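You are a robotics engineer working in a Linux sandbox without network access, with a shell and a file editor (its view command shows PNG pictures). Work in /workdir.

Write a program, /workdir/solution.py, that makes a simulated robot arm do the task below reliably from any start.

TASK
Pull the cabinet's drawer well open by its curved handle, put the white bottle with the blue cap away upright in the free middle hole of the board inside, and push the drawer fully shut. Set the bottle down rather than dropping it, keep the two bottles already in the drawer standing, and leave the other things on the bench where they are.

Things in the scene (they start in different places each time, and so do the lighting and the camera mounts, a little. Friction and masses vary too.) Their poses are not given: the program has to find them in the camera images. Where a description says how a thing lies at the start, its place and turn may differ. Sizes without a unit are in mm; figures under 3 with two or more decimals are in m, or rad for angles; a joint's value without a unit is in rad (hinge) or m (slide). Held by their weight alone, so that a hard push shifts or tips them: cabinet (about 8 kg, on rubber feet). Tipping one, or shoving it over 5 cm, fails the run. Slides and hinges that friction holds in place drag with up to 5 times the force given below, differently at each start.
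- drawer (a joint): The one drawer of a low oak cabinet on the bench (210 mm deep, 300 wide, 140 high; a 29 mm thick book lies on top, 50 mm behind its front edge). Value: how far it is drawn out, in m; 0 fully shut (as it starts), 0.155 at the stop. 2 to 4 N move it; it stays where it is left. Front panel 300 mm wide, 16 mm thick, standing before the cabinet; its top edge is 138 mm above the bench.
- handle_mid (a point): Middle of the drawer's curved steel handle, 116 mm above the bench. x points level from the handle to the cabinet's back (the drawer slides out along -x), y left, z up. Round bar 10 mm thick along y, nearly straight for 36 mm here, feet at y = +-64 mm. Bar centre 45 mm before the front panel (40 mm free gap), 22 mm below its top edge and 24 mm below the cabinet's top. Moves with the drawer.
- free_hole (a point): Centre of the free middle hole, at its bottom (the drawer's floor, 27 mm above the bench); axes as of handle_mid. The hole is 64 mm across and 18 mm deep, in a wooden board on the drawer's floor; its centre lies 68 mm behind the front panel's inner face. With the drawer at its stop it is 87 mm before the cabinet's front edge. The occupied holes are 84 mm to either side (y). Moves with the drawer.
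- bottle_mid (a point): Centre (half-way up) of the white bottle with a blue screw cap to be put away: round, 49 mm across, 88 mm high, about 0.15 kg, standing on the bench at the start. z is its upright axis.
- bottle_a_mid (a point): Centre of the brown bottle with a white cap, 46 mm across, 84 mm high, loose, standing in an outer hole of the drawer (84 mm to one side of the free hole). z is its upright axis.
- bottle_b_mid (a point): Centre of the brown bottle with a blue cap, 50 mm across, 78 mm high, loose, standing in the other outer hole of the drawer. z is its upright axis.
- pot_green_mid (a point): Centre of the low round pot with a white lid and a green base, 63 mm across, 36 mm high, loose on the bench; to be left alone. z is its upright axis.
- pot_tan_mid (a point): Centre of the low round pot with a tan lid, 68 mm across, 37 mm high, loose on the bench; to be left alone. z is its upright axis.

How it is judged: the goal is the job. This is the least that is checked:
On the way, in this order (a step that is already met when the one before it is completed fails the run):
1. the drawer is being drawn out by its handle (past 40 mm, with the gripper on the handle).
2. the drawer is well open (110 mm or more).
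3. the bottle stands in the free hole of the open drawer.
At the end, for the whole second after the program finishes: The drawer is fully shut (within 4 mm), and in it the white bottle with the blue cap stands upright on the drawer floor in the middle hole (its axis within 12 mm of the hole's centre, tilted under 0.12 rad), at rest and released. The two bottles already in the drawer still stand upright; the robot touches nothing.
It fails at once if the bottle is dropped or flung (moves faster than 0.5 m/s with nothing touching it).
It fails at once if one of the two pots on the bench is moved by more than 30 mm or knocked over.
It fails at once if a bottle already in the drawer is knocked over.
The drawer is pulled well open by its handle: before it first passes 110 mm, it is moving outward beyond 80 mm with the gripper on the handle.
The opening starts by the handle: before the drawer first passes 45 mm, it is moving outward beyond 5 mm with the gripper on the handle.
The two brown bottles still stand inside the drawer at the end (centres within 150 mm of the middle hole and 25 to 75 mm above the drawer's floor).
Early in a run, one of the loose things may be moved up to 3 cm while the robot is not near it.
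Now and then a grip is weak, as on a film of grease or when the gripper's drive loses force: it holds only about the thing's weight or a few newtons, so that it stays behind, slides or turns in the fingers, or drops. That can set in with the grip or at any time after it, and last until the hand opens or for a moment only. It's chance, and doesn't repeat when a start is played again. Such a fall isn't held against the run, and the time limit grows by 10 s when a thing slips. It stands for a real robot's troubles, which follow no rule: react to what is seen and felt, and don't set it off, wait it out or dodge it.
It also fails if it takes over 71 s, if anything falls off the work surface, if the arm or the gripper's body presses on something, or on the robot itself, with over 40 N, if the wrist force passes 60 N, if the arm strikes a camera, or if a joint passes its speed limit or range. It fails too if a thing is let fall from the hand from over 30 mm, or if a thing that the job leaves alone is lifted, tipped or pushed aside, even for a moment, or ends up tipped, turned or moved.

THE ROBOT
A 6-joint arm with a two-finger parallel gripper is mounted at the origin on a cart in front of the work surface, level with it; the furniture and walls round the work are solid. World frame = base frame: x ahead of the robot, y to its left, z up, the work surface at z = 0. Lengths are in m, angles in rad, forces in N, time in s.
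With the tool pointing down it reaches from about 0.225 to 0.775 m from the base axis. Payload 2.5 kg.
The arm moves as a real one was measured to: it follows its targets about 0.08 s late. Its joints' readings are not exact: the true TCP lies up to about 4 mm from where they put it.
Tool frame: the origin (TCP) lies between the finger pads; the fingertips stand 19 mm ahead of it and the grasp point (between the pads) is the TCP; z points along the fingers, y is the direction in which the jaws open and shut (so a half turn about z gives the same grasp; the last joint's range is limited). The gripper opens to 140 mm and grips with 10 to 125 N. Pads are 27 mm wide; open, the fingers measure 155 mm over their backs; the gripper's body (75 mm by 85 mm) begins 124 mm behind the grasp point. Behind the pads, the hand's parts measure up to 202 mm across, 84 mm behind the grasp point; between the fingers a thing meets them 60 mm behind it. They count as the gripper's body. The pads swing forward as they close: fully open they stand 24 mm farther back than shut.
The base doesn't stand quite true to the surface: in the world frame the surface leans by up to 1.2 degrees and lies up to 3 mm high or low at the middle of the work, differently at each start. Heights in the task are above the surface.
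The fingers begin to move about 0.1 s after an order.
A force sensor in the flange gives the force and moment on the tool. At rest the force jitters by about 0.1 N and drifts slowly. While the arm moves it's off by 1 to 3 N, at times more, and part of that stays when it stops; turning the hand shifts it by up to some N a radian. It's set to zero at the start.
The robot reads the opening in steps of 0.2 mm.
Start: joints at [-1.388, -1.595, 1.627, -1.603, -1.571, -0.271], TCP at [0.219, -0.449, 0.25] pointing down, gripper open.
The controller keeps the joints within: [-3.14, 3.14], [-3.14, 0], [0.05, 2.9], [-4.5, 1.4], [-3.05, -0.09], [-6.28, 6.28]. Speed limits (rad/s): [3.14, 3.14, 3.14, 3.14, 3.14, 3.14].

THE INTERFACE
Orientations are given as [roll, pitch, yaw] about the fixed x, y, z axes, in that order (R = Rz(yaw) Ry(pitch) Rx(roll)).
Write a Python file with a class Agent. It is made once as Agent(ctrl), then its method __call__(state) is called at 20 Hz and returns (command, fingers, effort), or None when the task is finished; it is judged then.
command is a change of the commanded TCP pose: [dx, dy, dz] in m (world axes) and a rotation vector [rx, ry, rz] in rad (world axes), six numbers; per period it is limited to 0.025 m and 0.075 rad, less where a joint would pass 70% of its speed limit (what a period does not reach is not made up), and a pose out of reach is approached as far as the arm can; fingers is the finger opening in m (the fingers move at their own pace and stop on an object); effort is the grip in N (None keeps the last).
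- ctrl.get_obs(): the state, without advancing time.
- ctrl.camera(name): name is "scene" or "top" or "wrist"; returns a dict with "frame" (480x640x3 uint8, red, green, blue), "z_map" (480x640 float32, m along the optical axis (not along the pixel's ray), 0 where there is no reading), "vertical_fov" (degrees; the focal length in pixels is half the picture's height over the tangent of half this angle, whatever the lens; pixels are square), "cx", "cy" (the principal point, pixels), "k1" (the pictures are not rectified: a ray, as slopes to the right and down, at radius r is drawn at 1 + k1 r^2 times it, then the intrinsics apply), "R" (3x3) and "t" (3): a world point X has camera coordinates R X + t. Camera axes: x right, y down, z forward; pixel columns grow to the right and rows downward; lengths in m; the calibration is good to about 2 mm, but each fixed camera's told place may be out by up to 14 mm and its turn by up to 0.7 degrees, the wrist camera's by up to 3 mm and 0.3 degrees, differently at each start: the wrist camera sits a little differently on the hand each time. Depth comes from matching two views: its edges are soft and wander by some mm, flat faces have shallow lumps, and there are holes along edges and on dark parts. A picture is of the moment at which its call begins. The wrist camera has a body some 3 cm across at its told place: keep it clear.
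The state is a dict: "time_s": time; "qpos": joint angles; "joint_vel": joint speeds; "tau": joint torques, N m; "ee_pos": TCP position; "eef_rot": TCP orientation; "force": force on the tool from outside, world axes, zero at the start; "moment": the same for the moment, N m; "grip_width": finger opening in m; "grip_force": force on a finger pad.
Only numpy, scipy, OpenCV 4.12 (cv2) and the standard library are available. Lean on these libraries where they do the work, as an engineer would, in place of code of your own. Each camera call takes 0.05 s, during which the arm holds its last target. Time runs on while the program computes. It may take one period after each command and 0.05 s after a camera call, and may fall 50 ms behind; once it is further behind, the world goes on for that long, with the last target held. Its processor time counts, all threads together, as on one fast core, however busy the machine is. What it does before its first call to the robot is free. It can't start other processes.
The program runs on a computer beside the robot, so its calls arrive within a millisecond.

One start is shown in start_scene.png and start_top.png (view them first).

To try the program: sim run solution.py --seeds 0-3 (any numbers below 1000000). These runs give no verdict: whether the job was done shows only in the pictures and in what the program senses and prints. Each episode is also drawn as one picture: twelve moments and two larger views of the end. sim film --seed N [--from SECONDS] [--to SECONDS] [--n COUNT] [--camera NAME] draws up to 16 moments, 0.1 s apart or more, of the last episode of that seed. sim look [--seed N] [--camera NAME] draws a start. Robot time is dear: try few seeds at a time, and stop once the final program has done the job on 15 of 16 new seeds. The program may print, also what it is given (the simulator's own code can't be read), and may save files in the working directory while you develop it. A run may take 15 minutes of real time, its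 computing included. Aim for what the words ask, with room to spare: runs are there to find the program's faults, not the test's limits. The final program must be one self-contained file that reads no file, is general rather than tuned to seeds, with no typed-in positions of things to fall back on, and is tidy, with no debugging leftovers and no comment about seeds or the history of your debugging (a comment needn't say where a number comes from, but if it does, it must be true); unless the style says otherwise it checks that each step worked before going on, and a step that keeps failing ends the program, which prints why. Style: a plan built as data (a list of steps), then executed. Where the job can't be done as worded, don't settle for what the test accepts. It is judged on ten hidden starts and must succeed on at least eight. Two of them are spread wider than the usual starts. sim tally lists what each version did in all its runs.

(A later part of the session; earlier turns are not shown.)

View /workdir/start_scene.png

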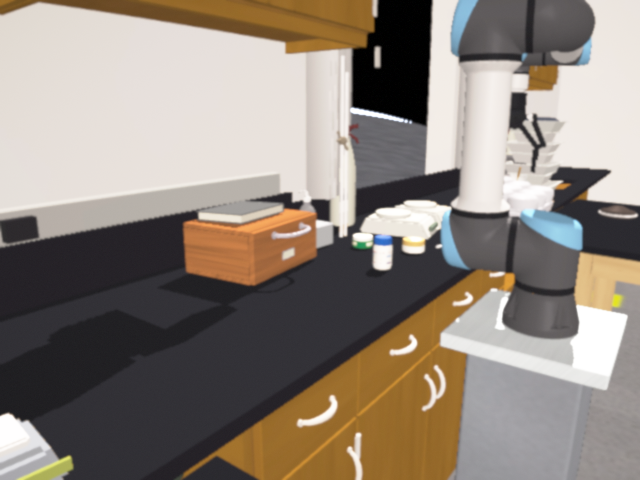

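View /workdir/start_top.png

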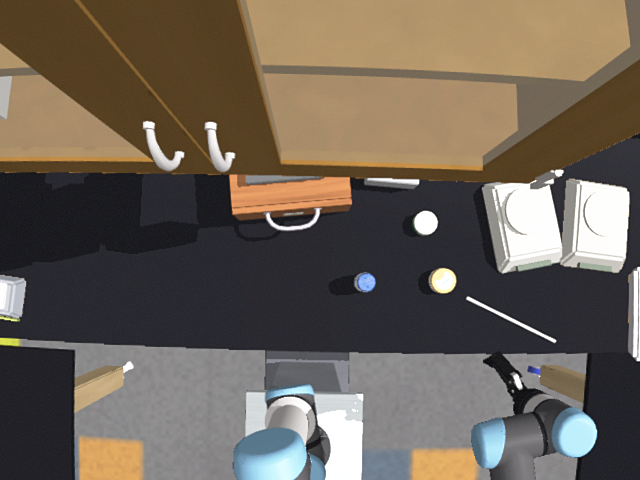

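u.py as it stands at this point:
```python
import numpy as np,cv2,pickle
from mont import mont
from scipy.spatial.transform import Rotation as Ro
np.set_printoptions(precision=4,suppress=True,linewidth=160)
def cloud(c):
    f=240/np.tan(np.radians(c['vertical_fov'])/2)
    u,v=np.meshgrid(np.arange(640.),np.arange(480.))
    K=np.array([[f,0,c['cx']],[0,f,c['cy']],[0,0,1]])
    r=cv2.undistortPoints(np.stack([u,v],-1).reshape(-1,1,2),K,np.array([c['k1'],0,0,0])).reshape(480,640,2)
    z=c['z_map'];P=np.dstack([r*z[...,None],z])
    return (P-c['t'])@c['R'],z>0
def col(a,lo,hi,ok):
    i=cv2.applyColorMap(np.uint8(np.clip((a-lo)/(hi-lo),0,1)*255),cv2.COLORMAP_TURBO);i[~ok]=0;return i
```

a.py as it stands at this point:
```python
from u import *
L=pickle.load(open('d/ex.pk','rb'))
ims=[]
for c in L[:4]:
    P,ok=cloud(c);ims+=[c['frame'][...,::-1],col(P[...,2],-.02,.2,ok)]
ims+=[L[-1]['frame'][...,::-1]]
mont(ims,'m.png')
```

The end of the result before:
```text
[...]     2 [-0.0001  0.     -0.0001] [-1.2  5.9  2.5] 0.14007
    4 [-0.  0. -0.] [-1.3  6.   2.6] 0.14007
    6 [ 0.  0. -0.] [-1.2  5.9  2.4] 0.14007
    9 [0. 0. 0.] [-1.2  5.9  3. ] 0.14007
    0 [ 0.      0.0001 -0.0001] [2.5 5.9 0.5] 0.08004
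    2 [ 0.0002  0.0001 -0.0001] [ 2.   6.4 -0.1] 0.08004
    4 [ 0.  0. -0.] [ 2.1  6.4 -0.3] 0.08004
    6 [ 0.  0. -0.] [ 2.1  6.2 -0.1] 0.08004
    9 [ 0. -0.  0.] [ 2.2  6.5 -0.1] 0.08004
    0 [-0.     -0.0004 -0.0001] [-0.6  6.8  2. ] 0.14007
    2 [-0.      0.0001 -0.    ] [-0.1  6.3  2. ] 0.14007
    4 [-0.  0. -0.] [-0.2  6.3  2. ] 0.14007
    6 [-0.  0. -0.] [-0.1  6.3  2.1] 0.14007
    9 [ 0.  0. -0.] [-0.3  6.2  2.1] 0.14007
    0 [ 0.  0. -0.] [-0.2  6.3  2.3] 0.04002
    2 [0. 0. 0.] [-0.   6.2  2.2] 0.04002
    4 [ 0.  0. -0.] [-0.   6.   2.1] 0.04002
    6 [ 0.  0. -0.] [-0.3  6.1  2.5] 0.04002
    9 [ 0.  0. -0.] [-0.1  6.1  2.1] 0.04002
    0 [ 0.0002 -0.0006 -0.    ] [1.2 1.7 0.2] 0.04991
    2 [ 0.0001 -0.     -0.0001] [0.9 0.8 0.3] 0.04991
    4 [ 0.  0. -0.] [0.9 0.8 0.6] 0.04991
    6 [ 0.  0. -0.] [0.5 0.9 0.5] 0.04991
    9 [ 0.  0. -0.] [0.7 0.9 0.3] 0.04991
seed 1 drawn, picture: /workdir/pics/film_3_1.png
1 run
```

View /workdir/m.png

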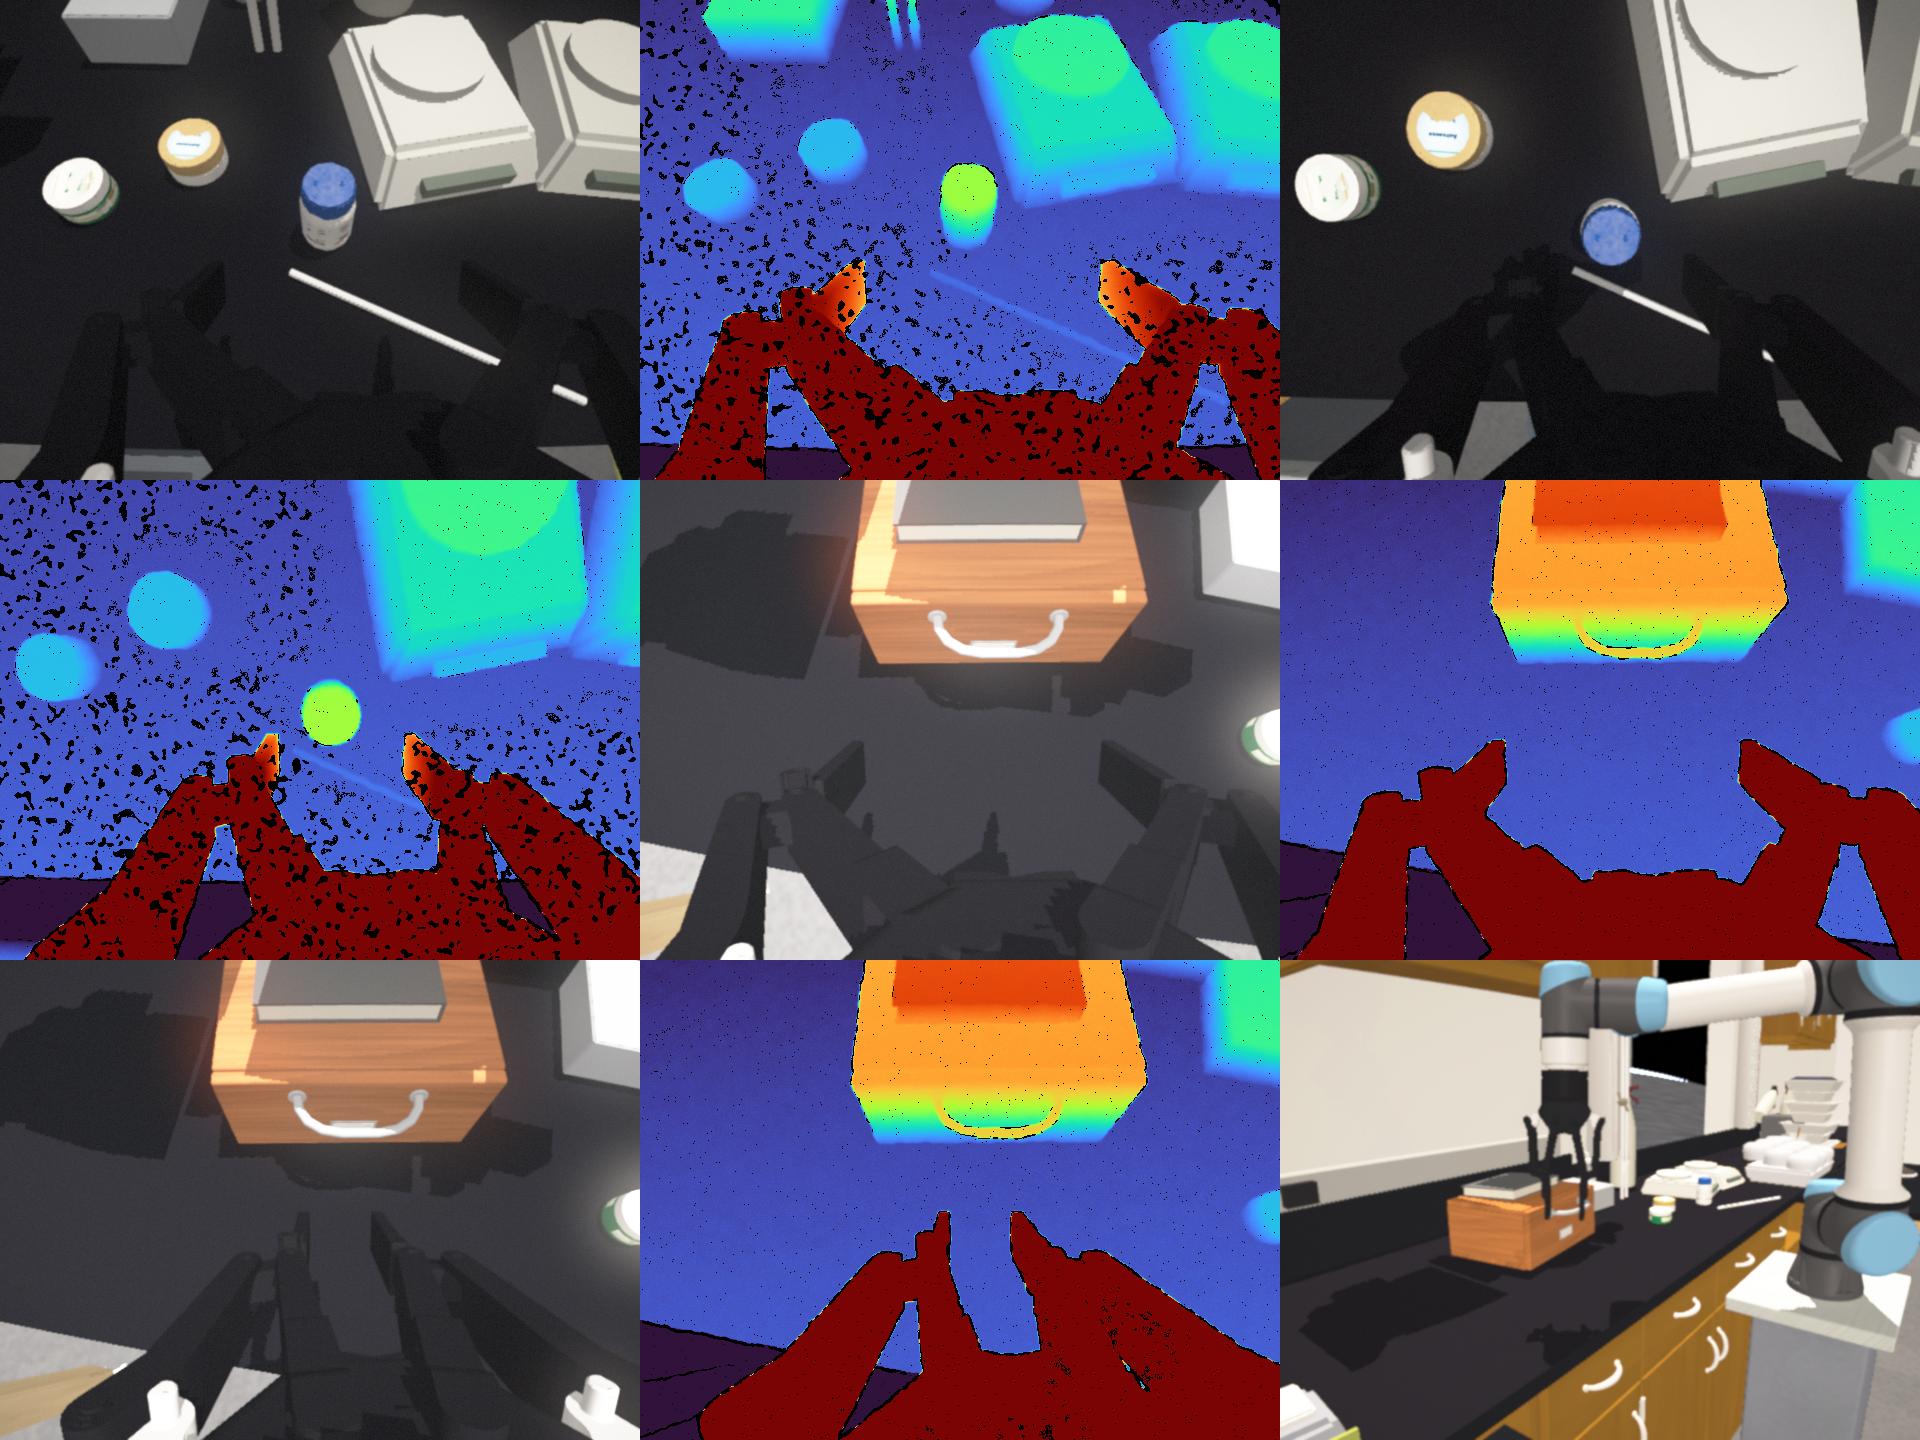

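```bash
cd /workdir; cat > a.py <<'E'
from u import *
L=pickle.load(open('d/ex.pk','rb'))
def plane(P,ok):
    Q=P[ok&(abs(P[...,2])<.03)&(P[...,0]>.3)&(P[...,0]<.75)][::10];A=np.c_[Q[:,:2],np.ones(len(Q))];k=np.ones(len(Q),bool)
    for t in(.01,.005,.003,.003):
        w=np.linalg.lstsq(A[k],Q[k,2])[0];k=abs(A@w-Q[:,2])<t
    print('plane',w,(A@w-Q[:,2])[k].std());return w
def sc(X,C,s=4000):
    im=np.full((640,640,3),90,np.uint8);u=(X*[s,-s]+320).astype(int);k=((u>=0)&(u<640)).all(1);im[u[k,1],u[k,0]]=C[k];return cv2.dilate(im,np.ones((2,2)))
ims=[]
for i,c in enumerate(L[:5]):
    P,ok=cloud(c);w=plane(P,ok);P[...,2]-=P[...,:2]@w[:2]+w[2];C=c['frame'][...,::-1];H=cv2.cvtColor(c['frame'],cv2.COLOR_RGB2HSV)
    if i<2:
        b=ok&(abs(H[...,0]-110.)<15)&(H[...,1]>70)&(H[...,2]>60)&(P[...,2]>.08);m=P[b].mean(0);print(m,np.percentile(H[b],[5,50,95],axis=0),cv2.minEnclosingCircle(P[b][:,:2].astype('f4')*1000))
        k=ok&(np.linalg.norm(P[...,:2]-m[:2],axis=2)<.04)
        ims+=[sc((P[k]-[*m[:2],.04])[:,[0,2]],C[k],5000)]
        if i==0:ims+=[cv2.resize(C[150:270,270:390],(640,640),interpolation=2)]
    if i==2:
        k=ok&(P[...,2]>.02)&(P[...,2]<.13);ims+=[sc(P[k][:,:2]-[.55,.18],C[k],1800),col(P[...,2],-.005,.005,ok)]
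        print(P[105,350],P[40,350],P[172,350],H[105,350],H[150,260],H[90,235])
    if i==3:
        R=(Ro.from_euler('z',.15)*Ro.from_euler('y',-.5)*Ro.from_euler('x',np.pi)).as_matrix();P,ok=cloud(c);T=(P[ok]-[.38,.15,.22])@R
        ims+=[sc(T[:,[1,2]]*[1,-1]-[0,.05],np.full((len(T),3),255),3000)]
mont(ims,'m.png')
E
python3 a.py
```

View /workdir/m.png

```text
plane [-0.0248  0.0016  0.0119] 0.0007619987743028766
[ 0.461  -0.4717  0.0875] [[109.  95. 106.]
 [111. 113. 204.]
 [112. 153. 210.]] ((466.1101379394531, -471.8247375488281), 24.882488250732422)
plane [-0.0254 -0.0013  0.0127] 0.0007969906147309944
[ 0.466  -0.4729  0.0878] [[110.    96.   153.85]
 [111.   113.   203.  ]
 [112.   152.   209.  ]] ((464.7493896484375, -473.0572814941406), 23.49543571472168)
plane [-0.0218 -0.006   0.01  ] 0.0008456895794641016
[0.5736 0.1639 0.1394] [0.6269 0.1728 0.1697] [0.5077 0.1544 0.1213] [ 12 126 234] [ 11 131 212] [ 27  70 255]
plane [-0.0217 -0.006   0.01  ] 0.0008495275760126203
plane [-0.0149 -0.0063  0.01  ] 0.0008256469724792807
```

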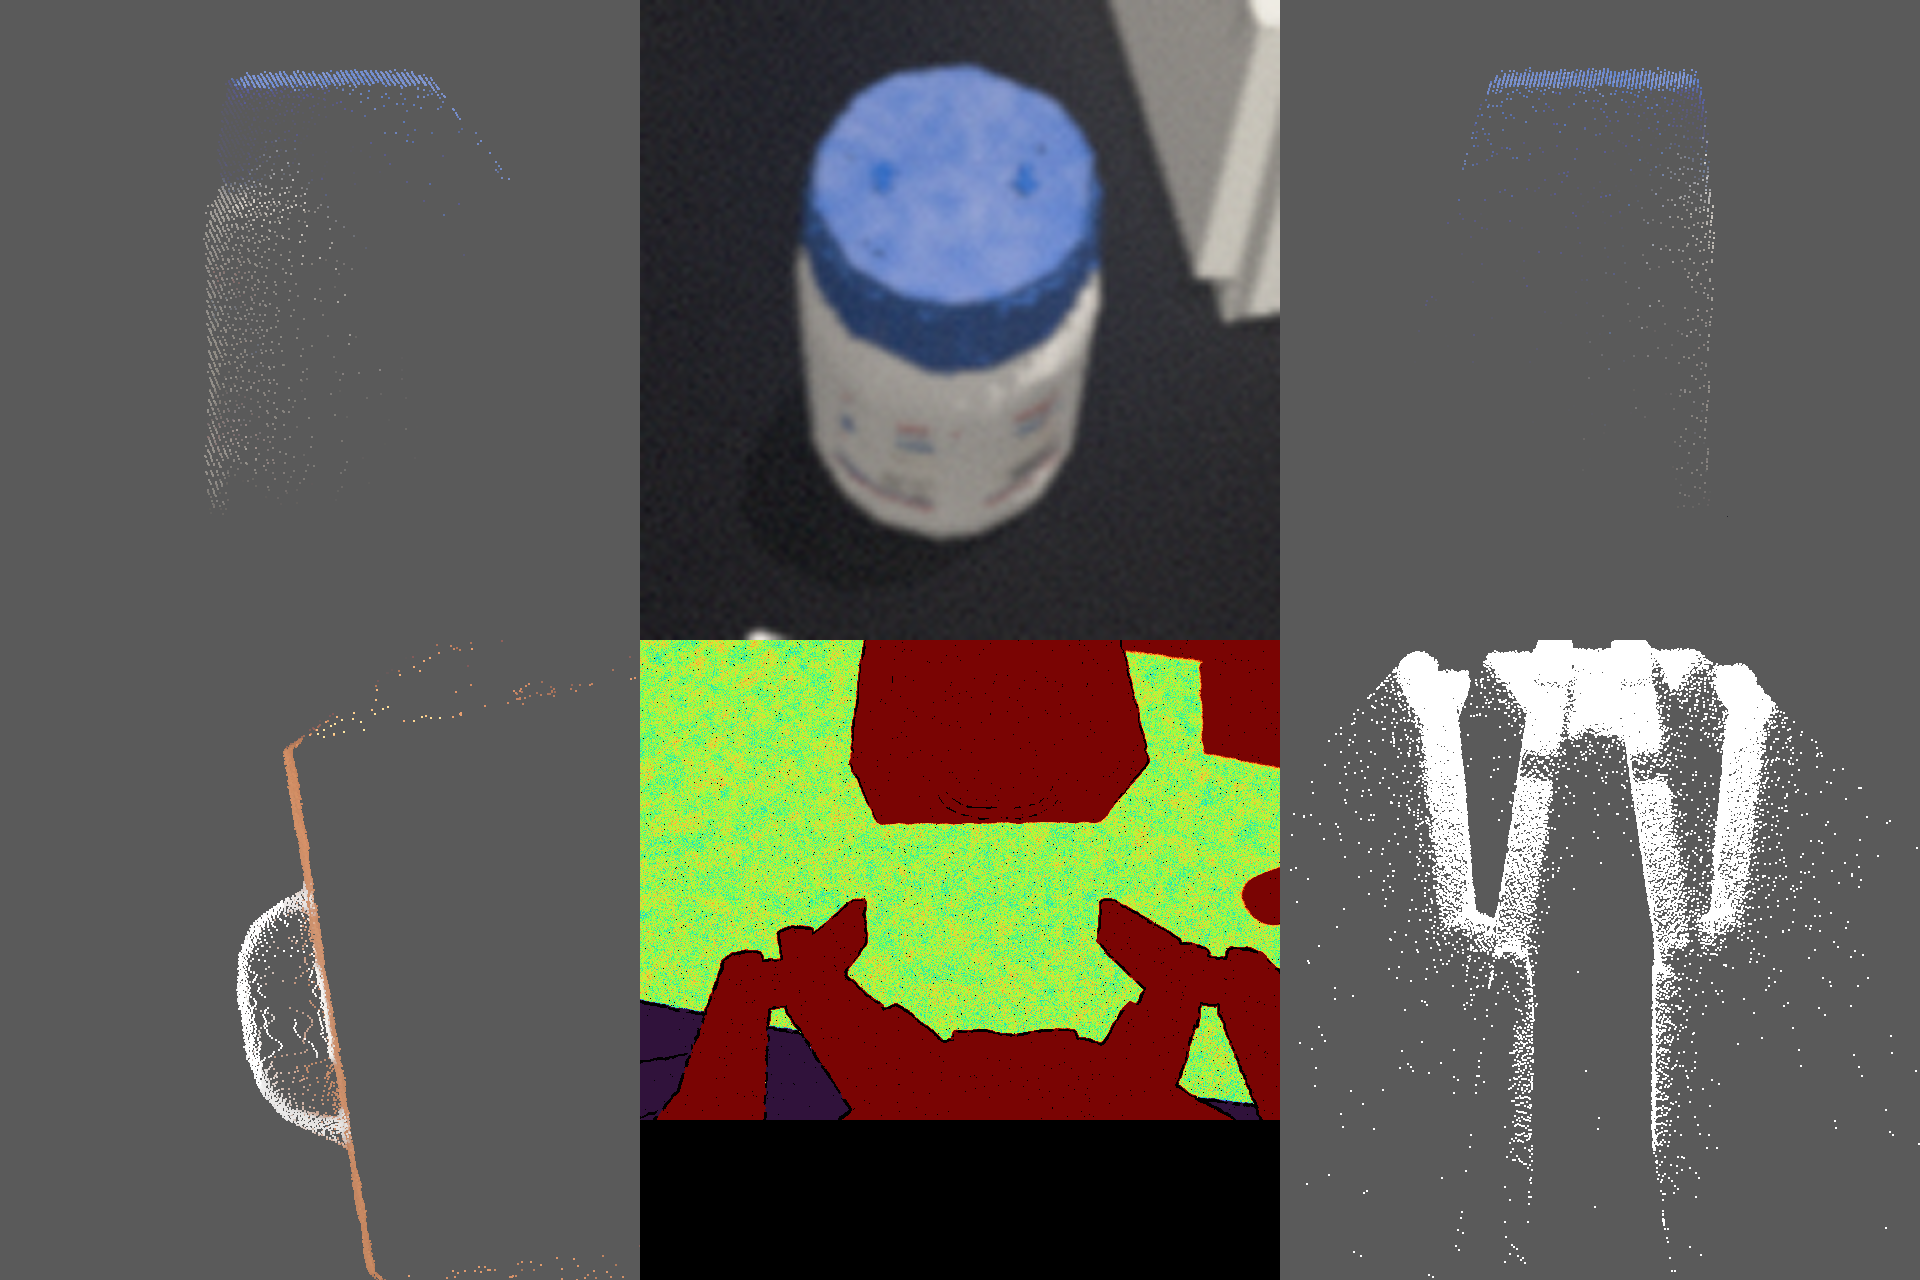

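```bash
cd /workdir; cat > solution.py <<'E'
"""Open the drawer, stand the white bottle in its free hole, and shut the drawer.

The job is the list PLAN at the end of the file. Each step is a generator that yields one
command per control period and raises StepFailed when what it sees or feels is wrong.
Lengths are in m, angles in rad, forces in N.
"""
from collections import Counter, namedtuple
from functools import lru_cache

import cv2
import numpy as np
from scipy import ndimage
from scipy.optimize import least_squares
from scipy.spatial.transform import Rotation

PERIOD = 0.05
X, Y, Z = np.eye(3)

# Cabinet frame: origin on the bench below the middle of the shut panel's outer face,
# x into the cabinet, y left, z up.
CABINET_WIDTH = 0.300
PANEL_TOP = 0.138
HANDLE = np.array([-0.045, 0.0, 0.116])
HOLE = np.array([0.084, 0.0, 0.027])
HOLE_RADIUS, HOLE_DEPTH, HOLE_PITCH = 0.032, 0.018, 0.084
PULL_TO, WELL_OPEN, SHUT = 0.148, 0.130, 0.002

BOTTLE_RADIUS, BOTTLE_HALF = 0.0245, 0.044
CAP_RADIUS, CAP_HEIGHT = 0.0215, 0.022
GRIP_ABOVE_CENTRE = 0.012
UPRIGHT = 0.12

TRAVEL_HEIGHT = 0.215  # a held bottle clears the panel, the wrist clears the wall cupboard
WIDE_OPEN, HANDLE_OPENING, PICK_OPENING, RELEASE_OPENING = 0.14, 0.04, 0.08, 0.068
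HANDLE_EFFORT, BOTTLE_EFFORT = 50, 40
FORCE_LIMIT = 42

Bottle = namedtuple("Bottle", "centre axis")
Step = namedtuple("Step", "name action retry_from")


class StepFailed(Exception):
    """A step did not have the effect it should have."""


def require(condition, reason):
    if not condition:
        raise StepFailed(reason)


# ---------------------------------------------------------------- geometry

class Pose(namedtuple("Pose", "pos rot")):
    def to_world(self, points):
        return points @ self.rot.as_matrix().T + self.pos

    def to_local(self, points):
        return (points - self.pos) @ self.rot.as_matrix()

    def shifted(self, offset):
        return Pose(self.pos + offset, self.rot)


def unit(vector):
    return vector / np.linalg.norm(vector)


def turn(axis, angle):
    return Rotation.from_rotvec(axis * angle)


def swing(source, target):
    """The smallest rotation that takes one direction to another."""
    return Rotation.align_vectors([target], [source])[0]


def pointing_down(yaw=0.0, tilt=0.0):
    """Tool orientation with its x axis at `yaw`, the fingers tilted toward that axis."""
    return turn(Z, yaw) * turn(Y, -tilt) * turn(X, np.pi)


def trimmed_fit(inputs, values, tolerances):
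    """Affine fit that sheds outliers in stages; returns the coefficients and the inliers."""
    design = np.column_stack([inputs, np.ones(len(values))])
    require(len(values) > 50, "too few depth readings on a flat face")
    error = values - np.median(values)
    for tolerance in tolerances:
        keep = abs(error) < tolerance
        require(keep.sum() > 50, "no flat face where one is expected")
        coefficients = np.linalg.lstsq(design[keep], values[keep], rcond=None)[0]
        error = values - design @ coefficients
    return coefficients, keep


def within(values, low, high):
    return (values > low) & (values < high)


def in_box(points, low, high):
    return within(points, low, high).all(axis=-1)


def largest_cluster(points, cell):
    """The points of the biggest connected patch, seen from above."""
    cells = tuple(((points[:, :2] - points[:, :2].min(axis=0)) / cell).astype(int).T)
    grid = np.zeros([index.max() + 1 for index in cells], bool)
    grid[cells] = True
    labels = ndimage.label(grid, np.ones((3, 3)))[0][cells]
    return points[labels == np.bincount(labels).argmax()]


# ---------------------------------------------------------------- vision

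@lru_cache
def pixel_rays(shape, fov, cx, cy, k1):
    focal = shape[0] / 2 / np.tan(np.radians(fov) / 2)
    matrix = np.array([[focal, 0, cx], [0, focal, cy], [0, 0, 1]])
    pixels = np.dstack(np.indices(shape, np.float32)[::-1]).reshape(-1, 1, 2)
    slopes = cv2.undistortPoints(pixels, matrix, np.array([k1, 0, 0, 0]))
    return np.dstack([slopes.reshape(*shape, 2), np.ones(shape, np.float32)])


class View:
    """One camera picture as world points with colours."""

    def __init__(self, shot):
        depth = shot["z_map"]
        rays = pixel_rays(depth.shape, *(shot[k] for k in ("vertical_fov", "cx", "cy", "k1")))
        to_world = np.asarray(shot["R"]).T
        self.eye = -to_world @ shot["t"]
        self.points = cv2.transform(rays * depth[..., None], np.column_stack([to_world, self.eye]))
        self.hsv = cv2.cvtColor(shot["frame"], cv2.COLOR_RGB2HSV)
        self.valid = depth > 0
        jump = cv2.morphologyEx(depth, cv2.MORPH_GRADIENT, np.ones((3, 3), np.uint8))
        self.solid = self.valid & (jump < 0.04 * depth)

    def coloured(self, low, high):
        return cv2.inRange(self.hsv, low, high) > 0

    def oak(self):
        return self.coloured((4, 50, 50), (32, 255, 255))

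    def blue(self):
        return self.coloured((98, 60, 65), (125, 255, 255))

    def white(self):
        return self.coloured((0, 0, 95), (180, 55, 255))


def fit_bench(*views):
    """A frame whose xy plane is the bench top."""
    points = np.vstack([view.points[view.solid][::20] for view in views])
    points = points[in_box(points, (0.25, -0.6, -0.045), (0.85, 0.6, 0.045))]
    (a, b, c), _ = trimmed_fit(points[:, :2], points[:, 2], (0.02, 0.01, 0.006, 0.005))
    return Pose(c * Z, swing(Z, unit(np.array([-a, -b, 1]))))


def cabinet_frame(bench, origin, yaw):
    return Pose(bench.to_world(np.append(origin[:2], 0)), bench.rot * turn(Z, yaw))


def spot_cabinet(views, bench):
    """Rough cabinet frame from the outline of the oak that the fixed cameras see."""
    points = np.vstack([fit_bench(v).to_local(v.points[v.solid & v.oak()]) for v in views])
    points = points[in_box(points, (0.25, -0.7, 0.06), (1.1, 0.7, 0.155))]
    require(len(points) > 300, "no oak cabinet in view")
    outline = largest_cluster(points, 0.015)[:, :2].astype(np.float32)
    corners = cv2.boxPoints(cv2.minAreaRect(outline))
    middles = (corners + np.roll(corners, 1, axis=0)) / 2
    front = middles[middles[:, 0].argmin()]
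    inward = corners.mean(axis=0) - front
    return cabinet_frame(bench, front, np.arctan2(inward[1], inward[0]))


def fit_panel(view, bench, guess):
    """The frame of the front panel's outer face, seen from in front and above."""
    for reach in (0.06, 0.012):
        points = guess.to_local(view.points[view.solid & view.oak()])
        face = points[in_box(points, (-reach, -0.2, 0.025), (reach, 0.2, 0.125))]
        (slope, offset), _ = trimmed_fit(face[:, 1], face[:, 0], (0.03, 0.01, 0.004, 0.002))
        guess = Pose(guess.to_world(offset * X), guess.rot * turn(Z, -np.arctan(slope)))
    points = guess.to_local(view.points[view.valid])
    edge = points[in_box(points, (-0.004, -0.22, 0.125), (0.03, 0.22, 0.15))]
    require(len(edge) > 300, "the panel's top edge is not in view")
    right, left = np.percentile(largest_cluster(edge, 0.005)[:, 1], (0.3, 99.7))
    require(abs(left - right - CABINET_WIDTH) < 0.015, "the panel is not wholly in view")
    return Pose(guess.to_world((left + right) / 2 * Y), guess.rot)


def measure_opening(view, cabinet):
    """How far the drawer is out, from the front edge of the panel's top."""
    points = cabinet.to_local(view.points[view.solid])
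    top = points[in_box(points, (-0.18, -0.14, PANEL_TOP - 0.007), (0.016, 0.14, PANEL_TOP + 0.008))]
    require(len(top) > 100, "the drawer's panel is not in view")
    return -np.percentile(top[:, 0], 1)


def measure_hole(view, cabinet, opening):
    """Centre of the free hole's bottom, from a circle fitted half-way up its wall."""
    expected = HOLE - opening * X
    points = cabinet.to_local(view.points[view.valid]) - expected
    distance = np.hypot(points[:, 0], points[:, 1])
    middle = points[(distance < 0.015) & (points[:, 2] < 0.12), 2]
    require(len(middle) > 30 and abs(np.median(middle)) < 0.009, "the middle hole is not free")
    floor = np.median(middle)
    half_way = abs(points[:, 2] - floor - HOLE_DEPTH / 2) < 0.005
    wall = points[half_way & (distance < HOLE_RADIUS + 0.012), :2]
    require(len(wall) > 30, "the hole's rim is not in view")
    fit = least_squares(lambda c: np.linalg.norm(wall - c, axis=1) - HOLE_RADIUS,
                        np.zeros(2), loss="cauchy", f_scale=0.002)
    return cabinet.to_world(expected + np.append(fit.x, floor))


def blue_caps(view, bench):
    """The points of each cap-sized blue patch over the bench, the largest first."""
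    labels, _ = ndimage.label(cv2.morphologyEx(view.blue().astype(np.uint8), cv2.MORPH_OPEN,
                                               np.ones((3, 3), np.uint8)))
    caps = []
    for label, window in enumerate(ndimage.find_objects(labels), 1):
        points = view.points[window][(labels[window] == label) & view.solid[window]]
        if len(points) < 15:
            continue
        middle = np.median(points, axis=0)
        size = np.percentile(np.linalg.norm(points - middle, axis=1), 90)
        if 0.01 < size < 0.04 and in_box(bench.to_local(middle), (0.25, -0.8, 0), (0.9, 0.8, 0.28)):
            caps.append(points)
    return sorted(caps, key=len, reverse=True)


def cylinder_distance(points, centre, axis, radius, half_length):
    """Signed distance from points to a solid cylinder."""
    along = (points - centre) @ axis
    radial = np.linalg.norm(points - centre - along[:, None] * axis, axis=1) - radius
    axial = abs(along) - half_length
    outside = np.hypot(np.maximum(radial, 0), np.maximum(axial, 0))
    return outside + np.minimum(np.maximum(radial, axial), 0)


def fit_bottle(view, cap, trial_axes):
    """Fit a blue cylinder on a white one to a cap and the white points around it."""
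    middle = np.median(cap, axis=0)
    body = view.points[view.solid & view.white()]
    body = body[np.linalg.norm(body - middle, axis=1) < 2.2 * BOTTLE_HALF]
    stride = 1 + (len(cap) + len(body)) // 700
    cap, body = cap[::stride], body[::stride]
    cap_offset = BOTTLE_HALF - CAP_HEIGHT / 2

    def residuals(values):
        centre, axis = values[:3], unit(values[3:])
        return np.concatenate([
            cylinder_distance(cap, centre + cap_offset * axis, axis, CAP_RADIUS, CAP_HEIGHT / 2),
            cylinder_distance(body, centre - CAP_HEIGHT / 2 * axis, axis, BOTTLE_RADIUS, cap_offset),
            [np.linalg.norm(values[3:]) - BOTTLE_HALF]])

    inside_cap = middle + 0.012 * unit(middle - view.eye)
    fits = [least_squares(residuals, np.append(inside_cap - cap_offset * axis, BOTTLE_HALF * axis),
                          loss="cauchy", f_scale=0.0015, x_scale=0.01, max_nfev=25)
            for axis in trial_axes]
    best = min(fits, key=lambda fit: fit.cost).x
    return Bottle(best[:3], unit(best[3:]))


# ---------------------------------------------------------------- motion

class Arm:
    """Smooth straight moves of the commanded pose, watched by the force sensor."""

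    def __init__(self, state):
        self.state = state
        self.target = self.pose
        self.fingers, self.effort = WIDE_OPEN, BOTTLE_EFFORT
        self.zero = np.zeros(3)

    @property
    def pose(self):
        return Pose(np.array(self.state["ee_pos"]), Rotation.from_euler("xyz", self.state["eef_rot"]))

    @property
    def force(self):
        return self.state["force"] - self.zero

    @property
    def width(self):
        return self.state["grip_width"]

    def tare(self):
        self.zero = np.array(self.state["force"])

    def step(self, shift=np.zeros(3), spin=np.zeros(3)):
        self.target = Pose(self.target.pos + shift, Rotation.from_rotvec(spin) * self.target.rot)
        return np.append(shift, spin), self.fingers, self.effort

    def wait(self, seconds):
        for _ in range(round(seconds / PERIOD)):
            yield self.step()

    def settle(self):
        yield from self.wait(0.25)
        self.target = self.pose

    def give_way(self, direction):
        """A small shift that eases the force across the direction of travel."""
        across = self.force - (self.force @ direction) * direction
        return 1.5e-5 * (across - np.clip(across, -3, 3))

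    def move(self, goal, speed=0.45, accel=1.2, until=None, limit=25, compliant=False):
        """Go to a pose; returns True if `until` became true and cut the move short."""
        shift = goal.pos - self.target.pos
        spin = (goal.rot * self.target.rot.inv()).as_rotvec()
        length, angle = np.linalg.norm(shift), np.linalg.norm(spin)
        duration = max(1.5 * length / speed, np.sqrt(6 * length / accel), 1.15 * angle, np.sqrt(angle))
        phase = np.linspace(0, 1, int(duration / PERIOD) + 2)
        limit = max(limit, np.linalg.norm(self.force) + 5)
        for share in np.diff(phase ** 2 * (3 - 2 * phase)):
            easing = self.give_way(shift / length) if compliant else 0
            yield self.step(share * shift + easing, share * spin)
            if until and until():
                return True
            if np.linalg.norm(self.force) > limit:
                yield self.step(self.pose.pos - self.target.pos + 0.002 * unit(self.force))
                yield from self.settle()
                raise StepFailed("the hand met unexpected resistance")
        return False

    def set_fingers(self, opening, effort=None):
        """Order an opening and wait until the fingers stand still."""
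        self.fingers, self.effort = opening, effort or self.effort
        yield from self.wait(0.2)
        for _ in range(20):
            before = self.width
            yield from self.wait(0.1)
            if abs(self.width - before) < 0.0005:
                break


# ---------------------------------------------------------------- the steps

class Job:
    """What is known about the scene, and the steps that act on it."""

    def __init__(self, ctrl):
        self.ctrl = ctrl
        self.arm = Arm(ctrl.get_obs())
        self.first_view = None
        self.bench = None
        self.cabinet = None
        self.opening = 0.0
        self.hole = None
        self.bottle = None
        self.held = None  # the bottle in the tool frame

    @property
    def up(self):
        return self.bench.rot.apply(Z)

    @property
    def inward(self):
        return self.cabinet.rot.apply(X)

    def view(self, camera="wrist"):
        return View(self.ctrl.camera(camera))

    def at_cabinet(self, point, yaw=0.0, tilt=0.0):
        return Pose(self.cabinet.to_world(np.array(point)), self.cabinet.rot * pointing_down(yaw, tilt))

    def at_height(self, pose, height):
        return pose.shifted((height - self.bench.to_local(pose.pos)[2]) * self.up)

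    def travel(self, goal, height=TRAVEL_HEIGHT):
        """Rise clear of everything, then cross to a place above the goal."""
        if self.bench.to_local(self.arm.target.pos)[2] < height - 0.02:
            yield from self.arm.move(self.at_height(self.arm.target, height))
        yield from self.arm.move(self.at_height(goal, height))

    def look_from(self, pose, height=0.19):
        yield from self.travel(pose, height)
        yield from self.arm.settle()
        return self.view()

    def look_at_panel(self):
        return (yield from self.look_from(self.at_cabinet((-0.15, -0.015, 0), tilt=0.3), 0.2))

    def look_into_drawer(self):
        return (yield from self.look_from(self.at_cabinet(HOLE - (PULL_TO + 0.04) * X)))

    def find_cabinet(self):
        yield from self.arm.settle()
        self.first_view = self.view()
        self.bench = fit_bench(self.first_view)
        self.cabinet = spot_cabinet([self.view("top"), self.view("scene")], self.bench)

    def measure_cabinet(self):
        view = yield from self.look_at_panel()
        self.bench = fit_bench(self.first_view, view)
        inward = self.bench.rot.inv().apply(self.inward)
        self.cabinet = cabinet_frame(self.bench, self.bench.to_local(self.cabinet.pos),
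                                     np.arctan2(inward[1], inward[0]))
        self.cabinet = fit_panel(view, self.bench, self.cabinet)

    def grip_handle(self):
        grip = self.at_cabinet(HANDLE - (self.opening + 0.001) * X, yaw=-np.pi / 2)
        self.arm.fingers = HANDLE_OPENING
        yield from self.travel(grip, 0.18)
        self.arm.tare()
        yield from self.arm.move(grip, speed=0.12, limit=12)
        yield from self.arm.wait(0.1)
        self.arm.tare()
        yield from self.arm.set_fingers(0, 15)
        for _ in range(8):
            yield self.arm.step(3 * self.arm.give_way(self.up))
        require(0.006 < self.arm.width < 0.018, "the handle is not between the fingers")
        yield from self.arm.set_fingers(0, HANDLE_EFFORT)

    def slide_drawer(self, opening):
        goal = self.arm.target.shifted((self.opening - opening) * self.inward)
        yield from self.arm.move(goal, speed=0.09, limit=FORCE_LIMIT, compliant=True)

    def pull_drawer(self):
        yield from self.slide_drawer(PULL_TO)
        yield from self.arm.set_fingers(HANDLE_OPENING)

    def check_open(self):
        view = yield from self.look_into_drawer()
        self.opening = measure_opening(view, self.cabinet)
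        require(self.opening > WELL_OPEN, f"the drawer is only {1000 * self.opening:.0f} mm out")
        self.hole = measure_hole(view, self.cabinet, self.opening)

    def caps_in(self, view):
        """Blue caps in view, but for that of the brown bottle in an outer hole."""
        def in_outer_hole(cap):
            x, y, _ = self.cabinet.rot.inv().apply(np.median(cap, axis=0) - self.hole)
            return np.hypot(x, abs(y) - HOLE_PITCH) < 0.04
        return [cap for cap in blue_caps(view, self.bench) if not in_outer_hole(cap)]

    def see_bottle(self, view):
        caps = self.caps_in(view)
        require(caps, "the bottle is not in the wrist camera's view")
        return fit_bottle(view, caps[0], [self.up])

    def find_bottle(self):
        caps = self.caps_in(self.view("top")) or self.caps_in(self.view("scene"))
        require(caps, "no camera sees the bottle")
        self.arm.fingers = PICK_OPENING
        view = yield from self.look_from(Pose(np.median(caps[0], axis=0) - 0.08 * X, pointing_down(0, 0.4)))
        self.bottle = self.see_bottle(view)

    def grip_bottle(self):
        grip = Pose(self.bottle.centre + GRIP_ABOVE_CENTRE * self.up, self.cabinet.rot * pointing_down())
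        yield from self.travel(grip, 0.15)
        self.arm.tare()
        yield from self.arm.move(grip, speed=0.15, limit=10)
        yield from self.arm.set_fingers(0, BOTTLE_EFFORT)
        require(0.04 < self.arm.width < 0.056, "the bottle is not between the fingers")
        self.see_held()

    def see_held(self):
        self.bottle = self.see_bottle(self.view())
        hand = self.arm.pose
        self.held = Bottle(hand.to_local(self.bottle.centre), hand.rot.inv().apply(self.bottle.axis))
        require(np.linalg.norm(self.held.centre) < 0.05, "the bottle slipped")

    def lift_bottle(self):
        yield from self.arm.move(self.at_height(self.arm.target, TRAVEL_HEIGHT), accel=0.8)
        yield from self.arm.wait(0.1)
        self.see_held()

    def carry_bottle(self):
        goal = Pose(self.hole, self.cabinet.rot * pointing_down())
        yield from self.arm.move(self.at_height(goal, TRAVEL_HEIGHT))
        yield from self.arm.move(self.at_height(goal, 0.125))
        yield from self.arm.wait(0.1)
        self.see_held()

    def set_bottle_down(self):
        rot = self.arm.target.rot
        goal = Pose(self.hole + BOTTLE_HALF * self.up - rot.apply(self.held.centre), rot)
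        yield from self.arm.move(goal.shifted(0.028 * self.up))
        self.arm.tare()
        touch = lambda: self.arm.force @ self.up > 4
        yield from self.arm.move(goal.shifted(-0.006 * self.up), speed=0.035, until=touch)
        yield self.arm.step(self.arm.pose.pos - self.arm.target.pos)
        yield from self.arm.set_fingers(RELEASE_OPENING)

    def check_stowed(self):
        view = yield from self.look_into_drawer()
        self.opening = measure_opening(view, self.cabinet)
        self.bottle = self.see_bottle(view)

    def push_drawer(self):
        yield from self.slide_drawer(0.006)
        drag = -self.arm.force @ self.inward
        goal = self.arm.target.shifted(0.014 * self.inward)
        yield from self.arm.move(goal, speed=0.012, limit=FORCE_LIMIT, compliant=True,
                                 until=lambda: -self.arm.force @ self.inward > drag + 10)
        yield self.arm.step(self.arm.pose.pos - self.arm.target.pos)
        yield from self.arm.set_fingers(HANDLE_OPENING)

    def check_shut(self):
        view = yield from self.look_at_panel()
        self.opening = -self.cabinet.to_local(fit_panel(view, self.bench, self.cabinet).pos)[0]


PLAN = [Step(n, getattr(Job, n), n) for n in "find_cabinet measure_cabinet grip_handle pull_drawer check_open find_bottle grip_bottle lift_bottle carry_bottle set_bottle_down check_stowed grip_handle push_drawer check_shut".split()]
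MAX_TRIES = 1


def execute(plan, job):
    names = [step.name for step in plan]
    failures = Counter()
    index = 0
    while index < len(plan):
        step = plan[index]
        try:
            yield from step.action(job)
            index += 1
        except StepFailed as reason:
            failures[step.name] += 1
            print(f"Step '{step.name}' failed: {reason}.")
            if failures[step.name] == MAX_TRIES:
                return
            index = names.index(step.retry_from)


class Agent:
    def __init__(self, ctrl):
        cv2.setNumThreads(1)
        self.job = Job(ctrl)
        self.commands = execute(PLAN, self.job)

    def __call__(self, state):
        self.job.arm.state = state
        return next(self.commands, None)
E
cat > devtail.py <<'E'

import pickle as _pk, time as _t
np.set_printoptions(precision=4,suppress=True,linewidth=170)
_A=Agent; _cur=['']
def _wrap(s):
    def act(j):
        _cur[0]=s.name
        try: r=yield from s.action(j)
        finally:
            st=j.arm.state; m='%5.1f %-24s w%.1f'%(st['time_s'],s.name,st['grip_width']*1e3)
            for k in('cabinet','opening','hole','bottle','held'):
                v=getattr(j,k)
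                if v is not j.__dict__.get('_'+k):
                    j.__dict__['_'+k]=v
                    if v is None: continue
                    if k=='cabinet': v=(v.pos,v.rot.as_euler('xyz'))
                    if k=='hole': v=j.cabinet.to_local(v)-HOLE+j.opening*X
                    if k=='bottle' and j.hole is not None and np.linalg.norm(v.centre-j.hole)<.06: k='b-hole';v=(j.cabinet.rot.inv().apply(v.centre-j.hole),j.cabinet.rot.inv().apply(v.axis))
                    m+=' %s %s'%(k,np.hstack(v) if isinstance(v,tuple) else np.round(v,4))
            print(m)
        return r
    return s._replace(action=act)
PLAN[:]=[_wrap(s) for s in PLAN]
class _C:
    def __init__(s,c): s.c=c;s.L=[];s.t=0
    def get_obs(s): return s.c.get_obs()
    def camera(s,n):
        c=s.c.camera(n);s.L.append((n,_cur[0],s.st,c));return c
class Agent(_A):
    def __init__(s,c): s.c=_C(c);s.T=[];_A.__init__(s,s.c)
    def __call__(s,st):
        s.c.st=st;r=_A.__call__(s,st);s.T.append((_cur[0],st,s.job.arm.fingers))
        if r is None:
            j=s.job;k='%06d'%(abs([c for c in s.c.L if c[0]=='top'][0][3]['t'][0])*1e6);print('ID',k)
            _pk.dump(dict(L=s.c.L,T=s.T,bench=tuple(j.bench),cab=tuple(j.cabinet),hole=j.hole),open('d/r_%s.pk'%k,'wb'))
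        return r
E
cat > run.sh <<'E'
cat solution.py devtail.py > dev.py; sim run dev.py --seeds $1
E
time sh run.sh 1,5
```

```text
seed 1: ran (36.25 s)
  peaks (forces smoothed over 0.04 s; joint_speed as a share of its limit): {'wrist_N': 21.75, 'joint_speed': 0.44}
  printed:
      0.2 find_cabinet             w140.1 cabinet [ 0.5382  0.1682 -0.0008  0.0044  0.023   0.102 ] opening 0.0
      2.7 measure_cabinet          w140.1 cabinet [ 0.553   0.152  -0.0028  0.0005  0.021   0.1584]
      6.6 grip_handle              w6.9
      9.5 pull_drawer              w40.0
     12.2 check_open               w40.0 opening 0.1447 hole [-0.0029 -0.0008  0.0012]
     14.7 find_bottle              w80.0 bottle [ 0.4857 -0.4834  0.0437  0.0078  0.0191  0.9998]
     16.8 grip_bottle              w46.2 bottle [ 0.4888 -0.4836  0.0458  0.0041  0.0527  0.9986] held [ 0.0029  0.0004  0.0103 -0.0081 -0.051  -0.9987]
     18.0 lift_bottle              w46.2 bottle [ 0.4902 -0.4802  0.2048  0.0298  0.0074  0.9995] held [ 0.0016 -0.0026  0.0105  0.0097 -0.0028 -0.9999]
     20.9 carry_bottle             w46.2 bottle [ 0.4934  0.145   0.113   0.0372 -0.0038  0.9993] held [ 0.0016 -0.0034  0.0104  0.0139  0.009  -0.9999]
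     22.9 set_bottle_down          w68.1
     24.4 check_stowed             w68.1 opening 0.1446 b-hole [-0.0007 -0.0002  0.0444  0.0432 -0.0204  0.9989]
     28.2 grip_handle              w6.9
     32.1 push_drawer              w40.0
     34.9 check_shut               w40.0 opening 0.0002
    ID 010837
seed 5: ran (36.0 s)
  peaks (forces smoothed over 0.04 s; joint_speed as a share of its limit): {'wrist_N': 23.48, 'joint_speed': 0.41}
  printed:
      0.2 find_cabinet             w140.1 cabinet [ 0.6691  0.1642 -0.0009  0.0177  0.0086 -0.0718] opening 0.0
      3.0 measure_cabinet          w140.1 cabinet [ 0.6812  0.1542  0.001   0.0171  0.0023 -0.0827]
      6.9 grip_handle              w6.9
      9.8 pull_drawer              w40.0
     12.6 check_open               w40.0 opening 0.1434 hole [-0.0032 -0.0008  0.    ]
     14.8 find_bottle              w80.0 bottle [ 0.5117 -0.4032  0.0358 -0.0036 -0.018   0.9998]
     16.9 grip_bottle              w46.0 bottle [ 0.5137 -0.404   0.0358  0.0082 -0.0065  0.9999] held [ 0.0019  0.0005  0.0124  0.0071 -0.0108 -0.9999]
     18.2 lift_bottle              w46.0 bottle [ 0.5136 -0.4066  0.194   0.0107 -0.0091  0.9999] held [ 0.0018  0.0005  0.0124  0.0094 -0.0087 -0.9999]
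     21.0 carry_bottle             w46.0 bottle [ 0.6207  0.1555  0.1133  0.0178 -0.0041  0.9998] held [ 0.0023  0.001   0.0125  0.0147 -0.0143 -0.9998]
     23.0 set_bottle_down          w68.1
     24.4 check_stowed             w68.1 opening 0.1426 b-hole [ 0.0132 -0.0052  0.0493 -0.4333  0.1479  0.889 ]
     28.4 grip_handle              w6.9
     31.9 push_drawer              w40.0
     34.6 check_shut               w40.0 opening -0.0001
    ID 015550
seed 1 drawn, picture: /workdir/pics/film_5_1.png
seed 5 drawn, picture: /workdir/pics/film_5_5.png
2 run

real	0m29.760s
user	0m0.029s
sys	0m0.000s
```

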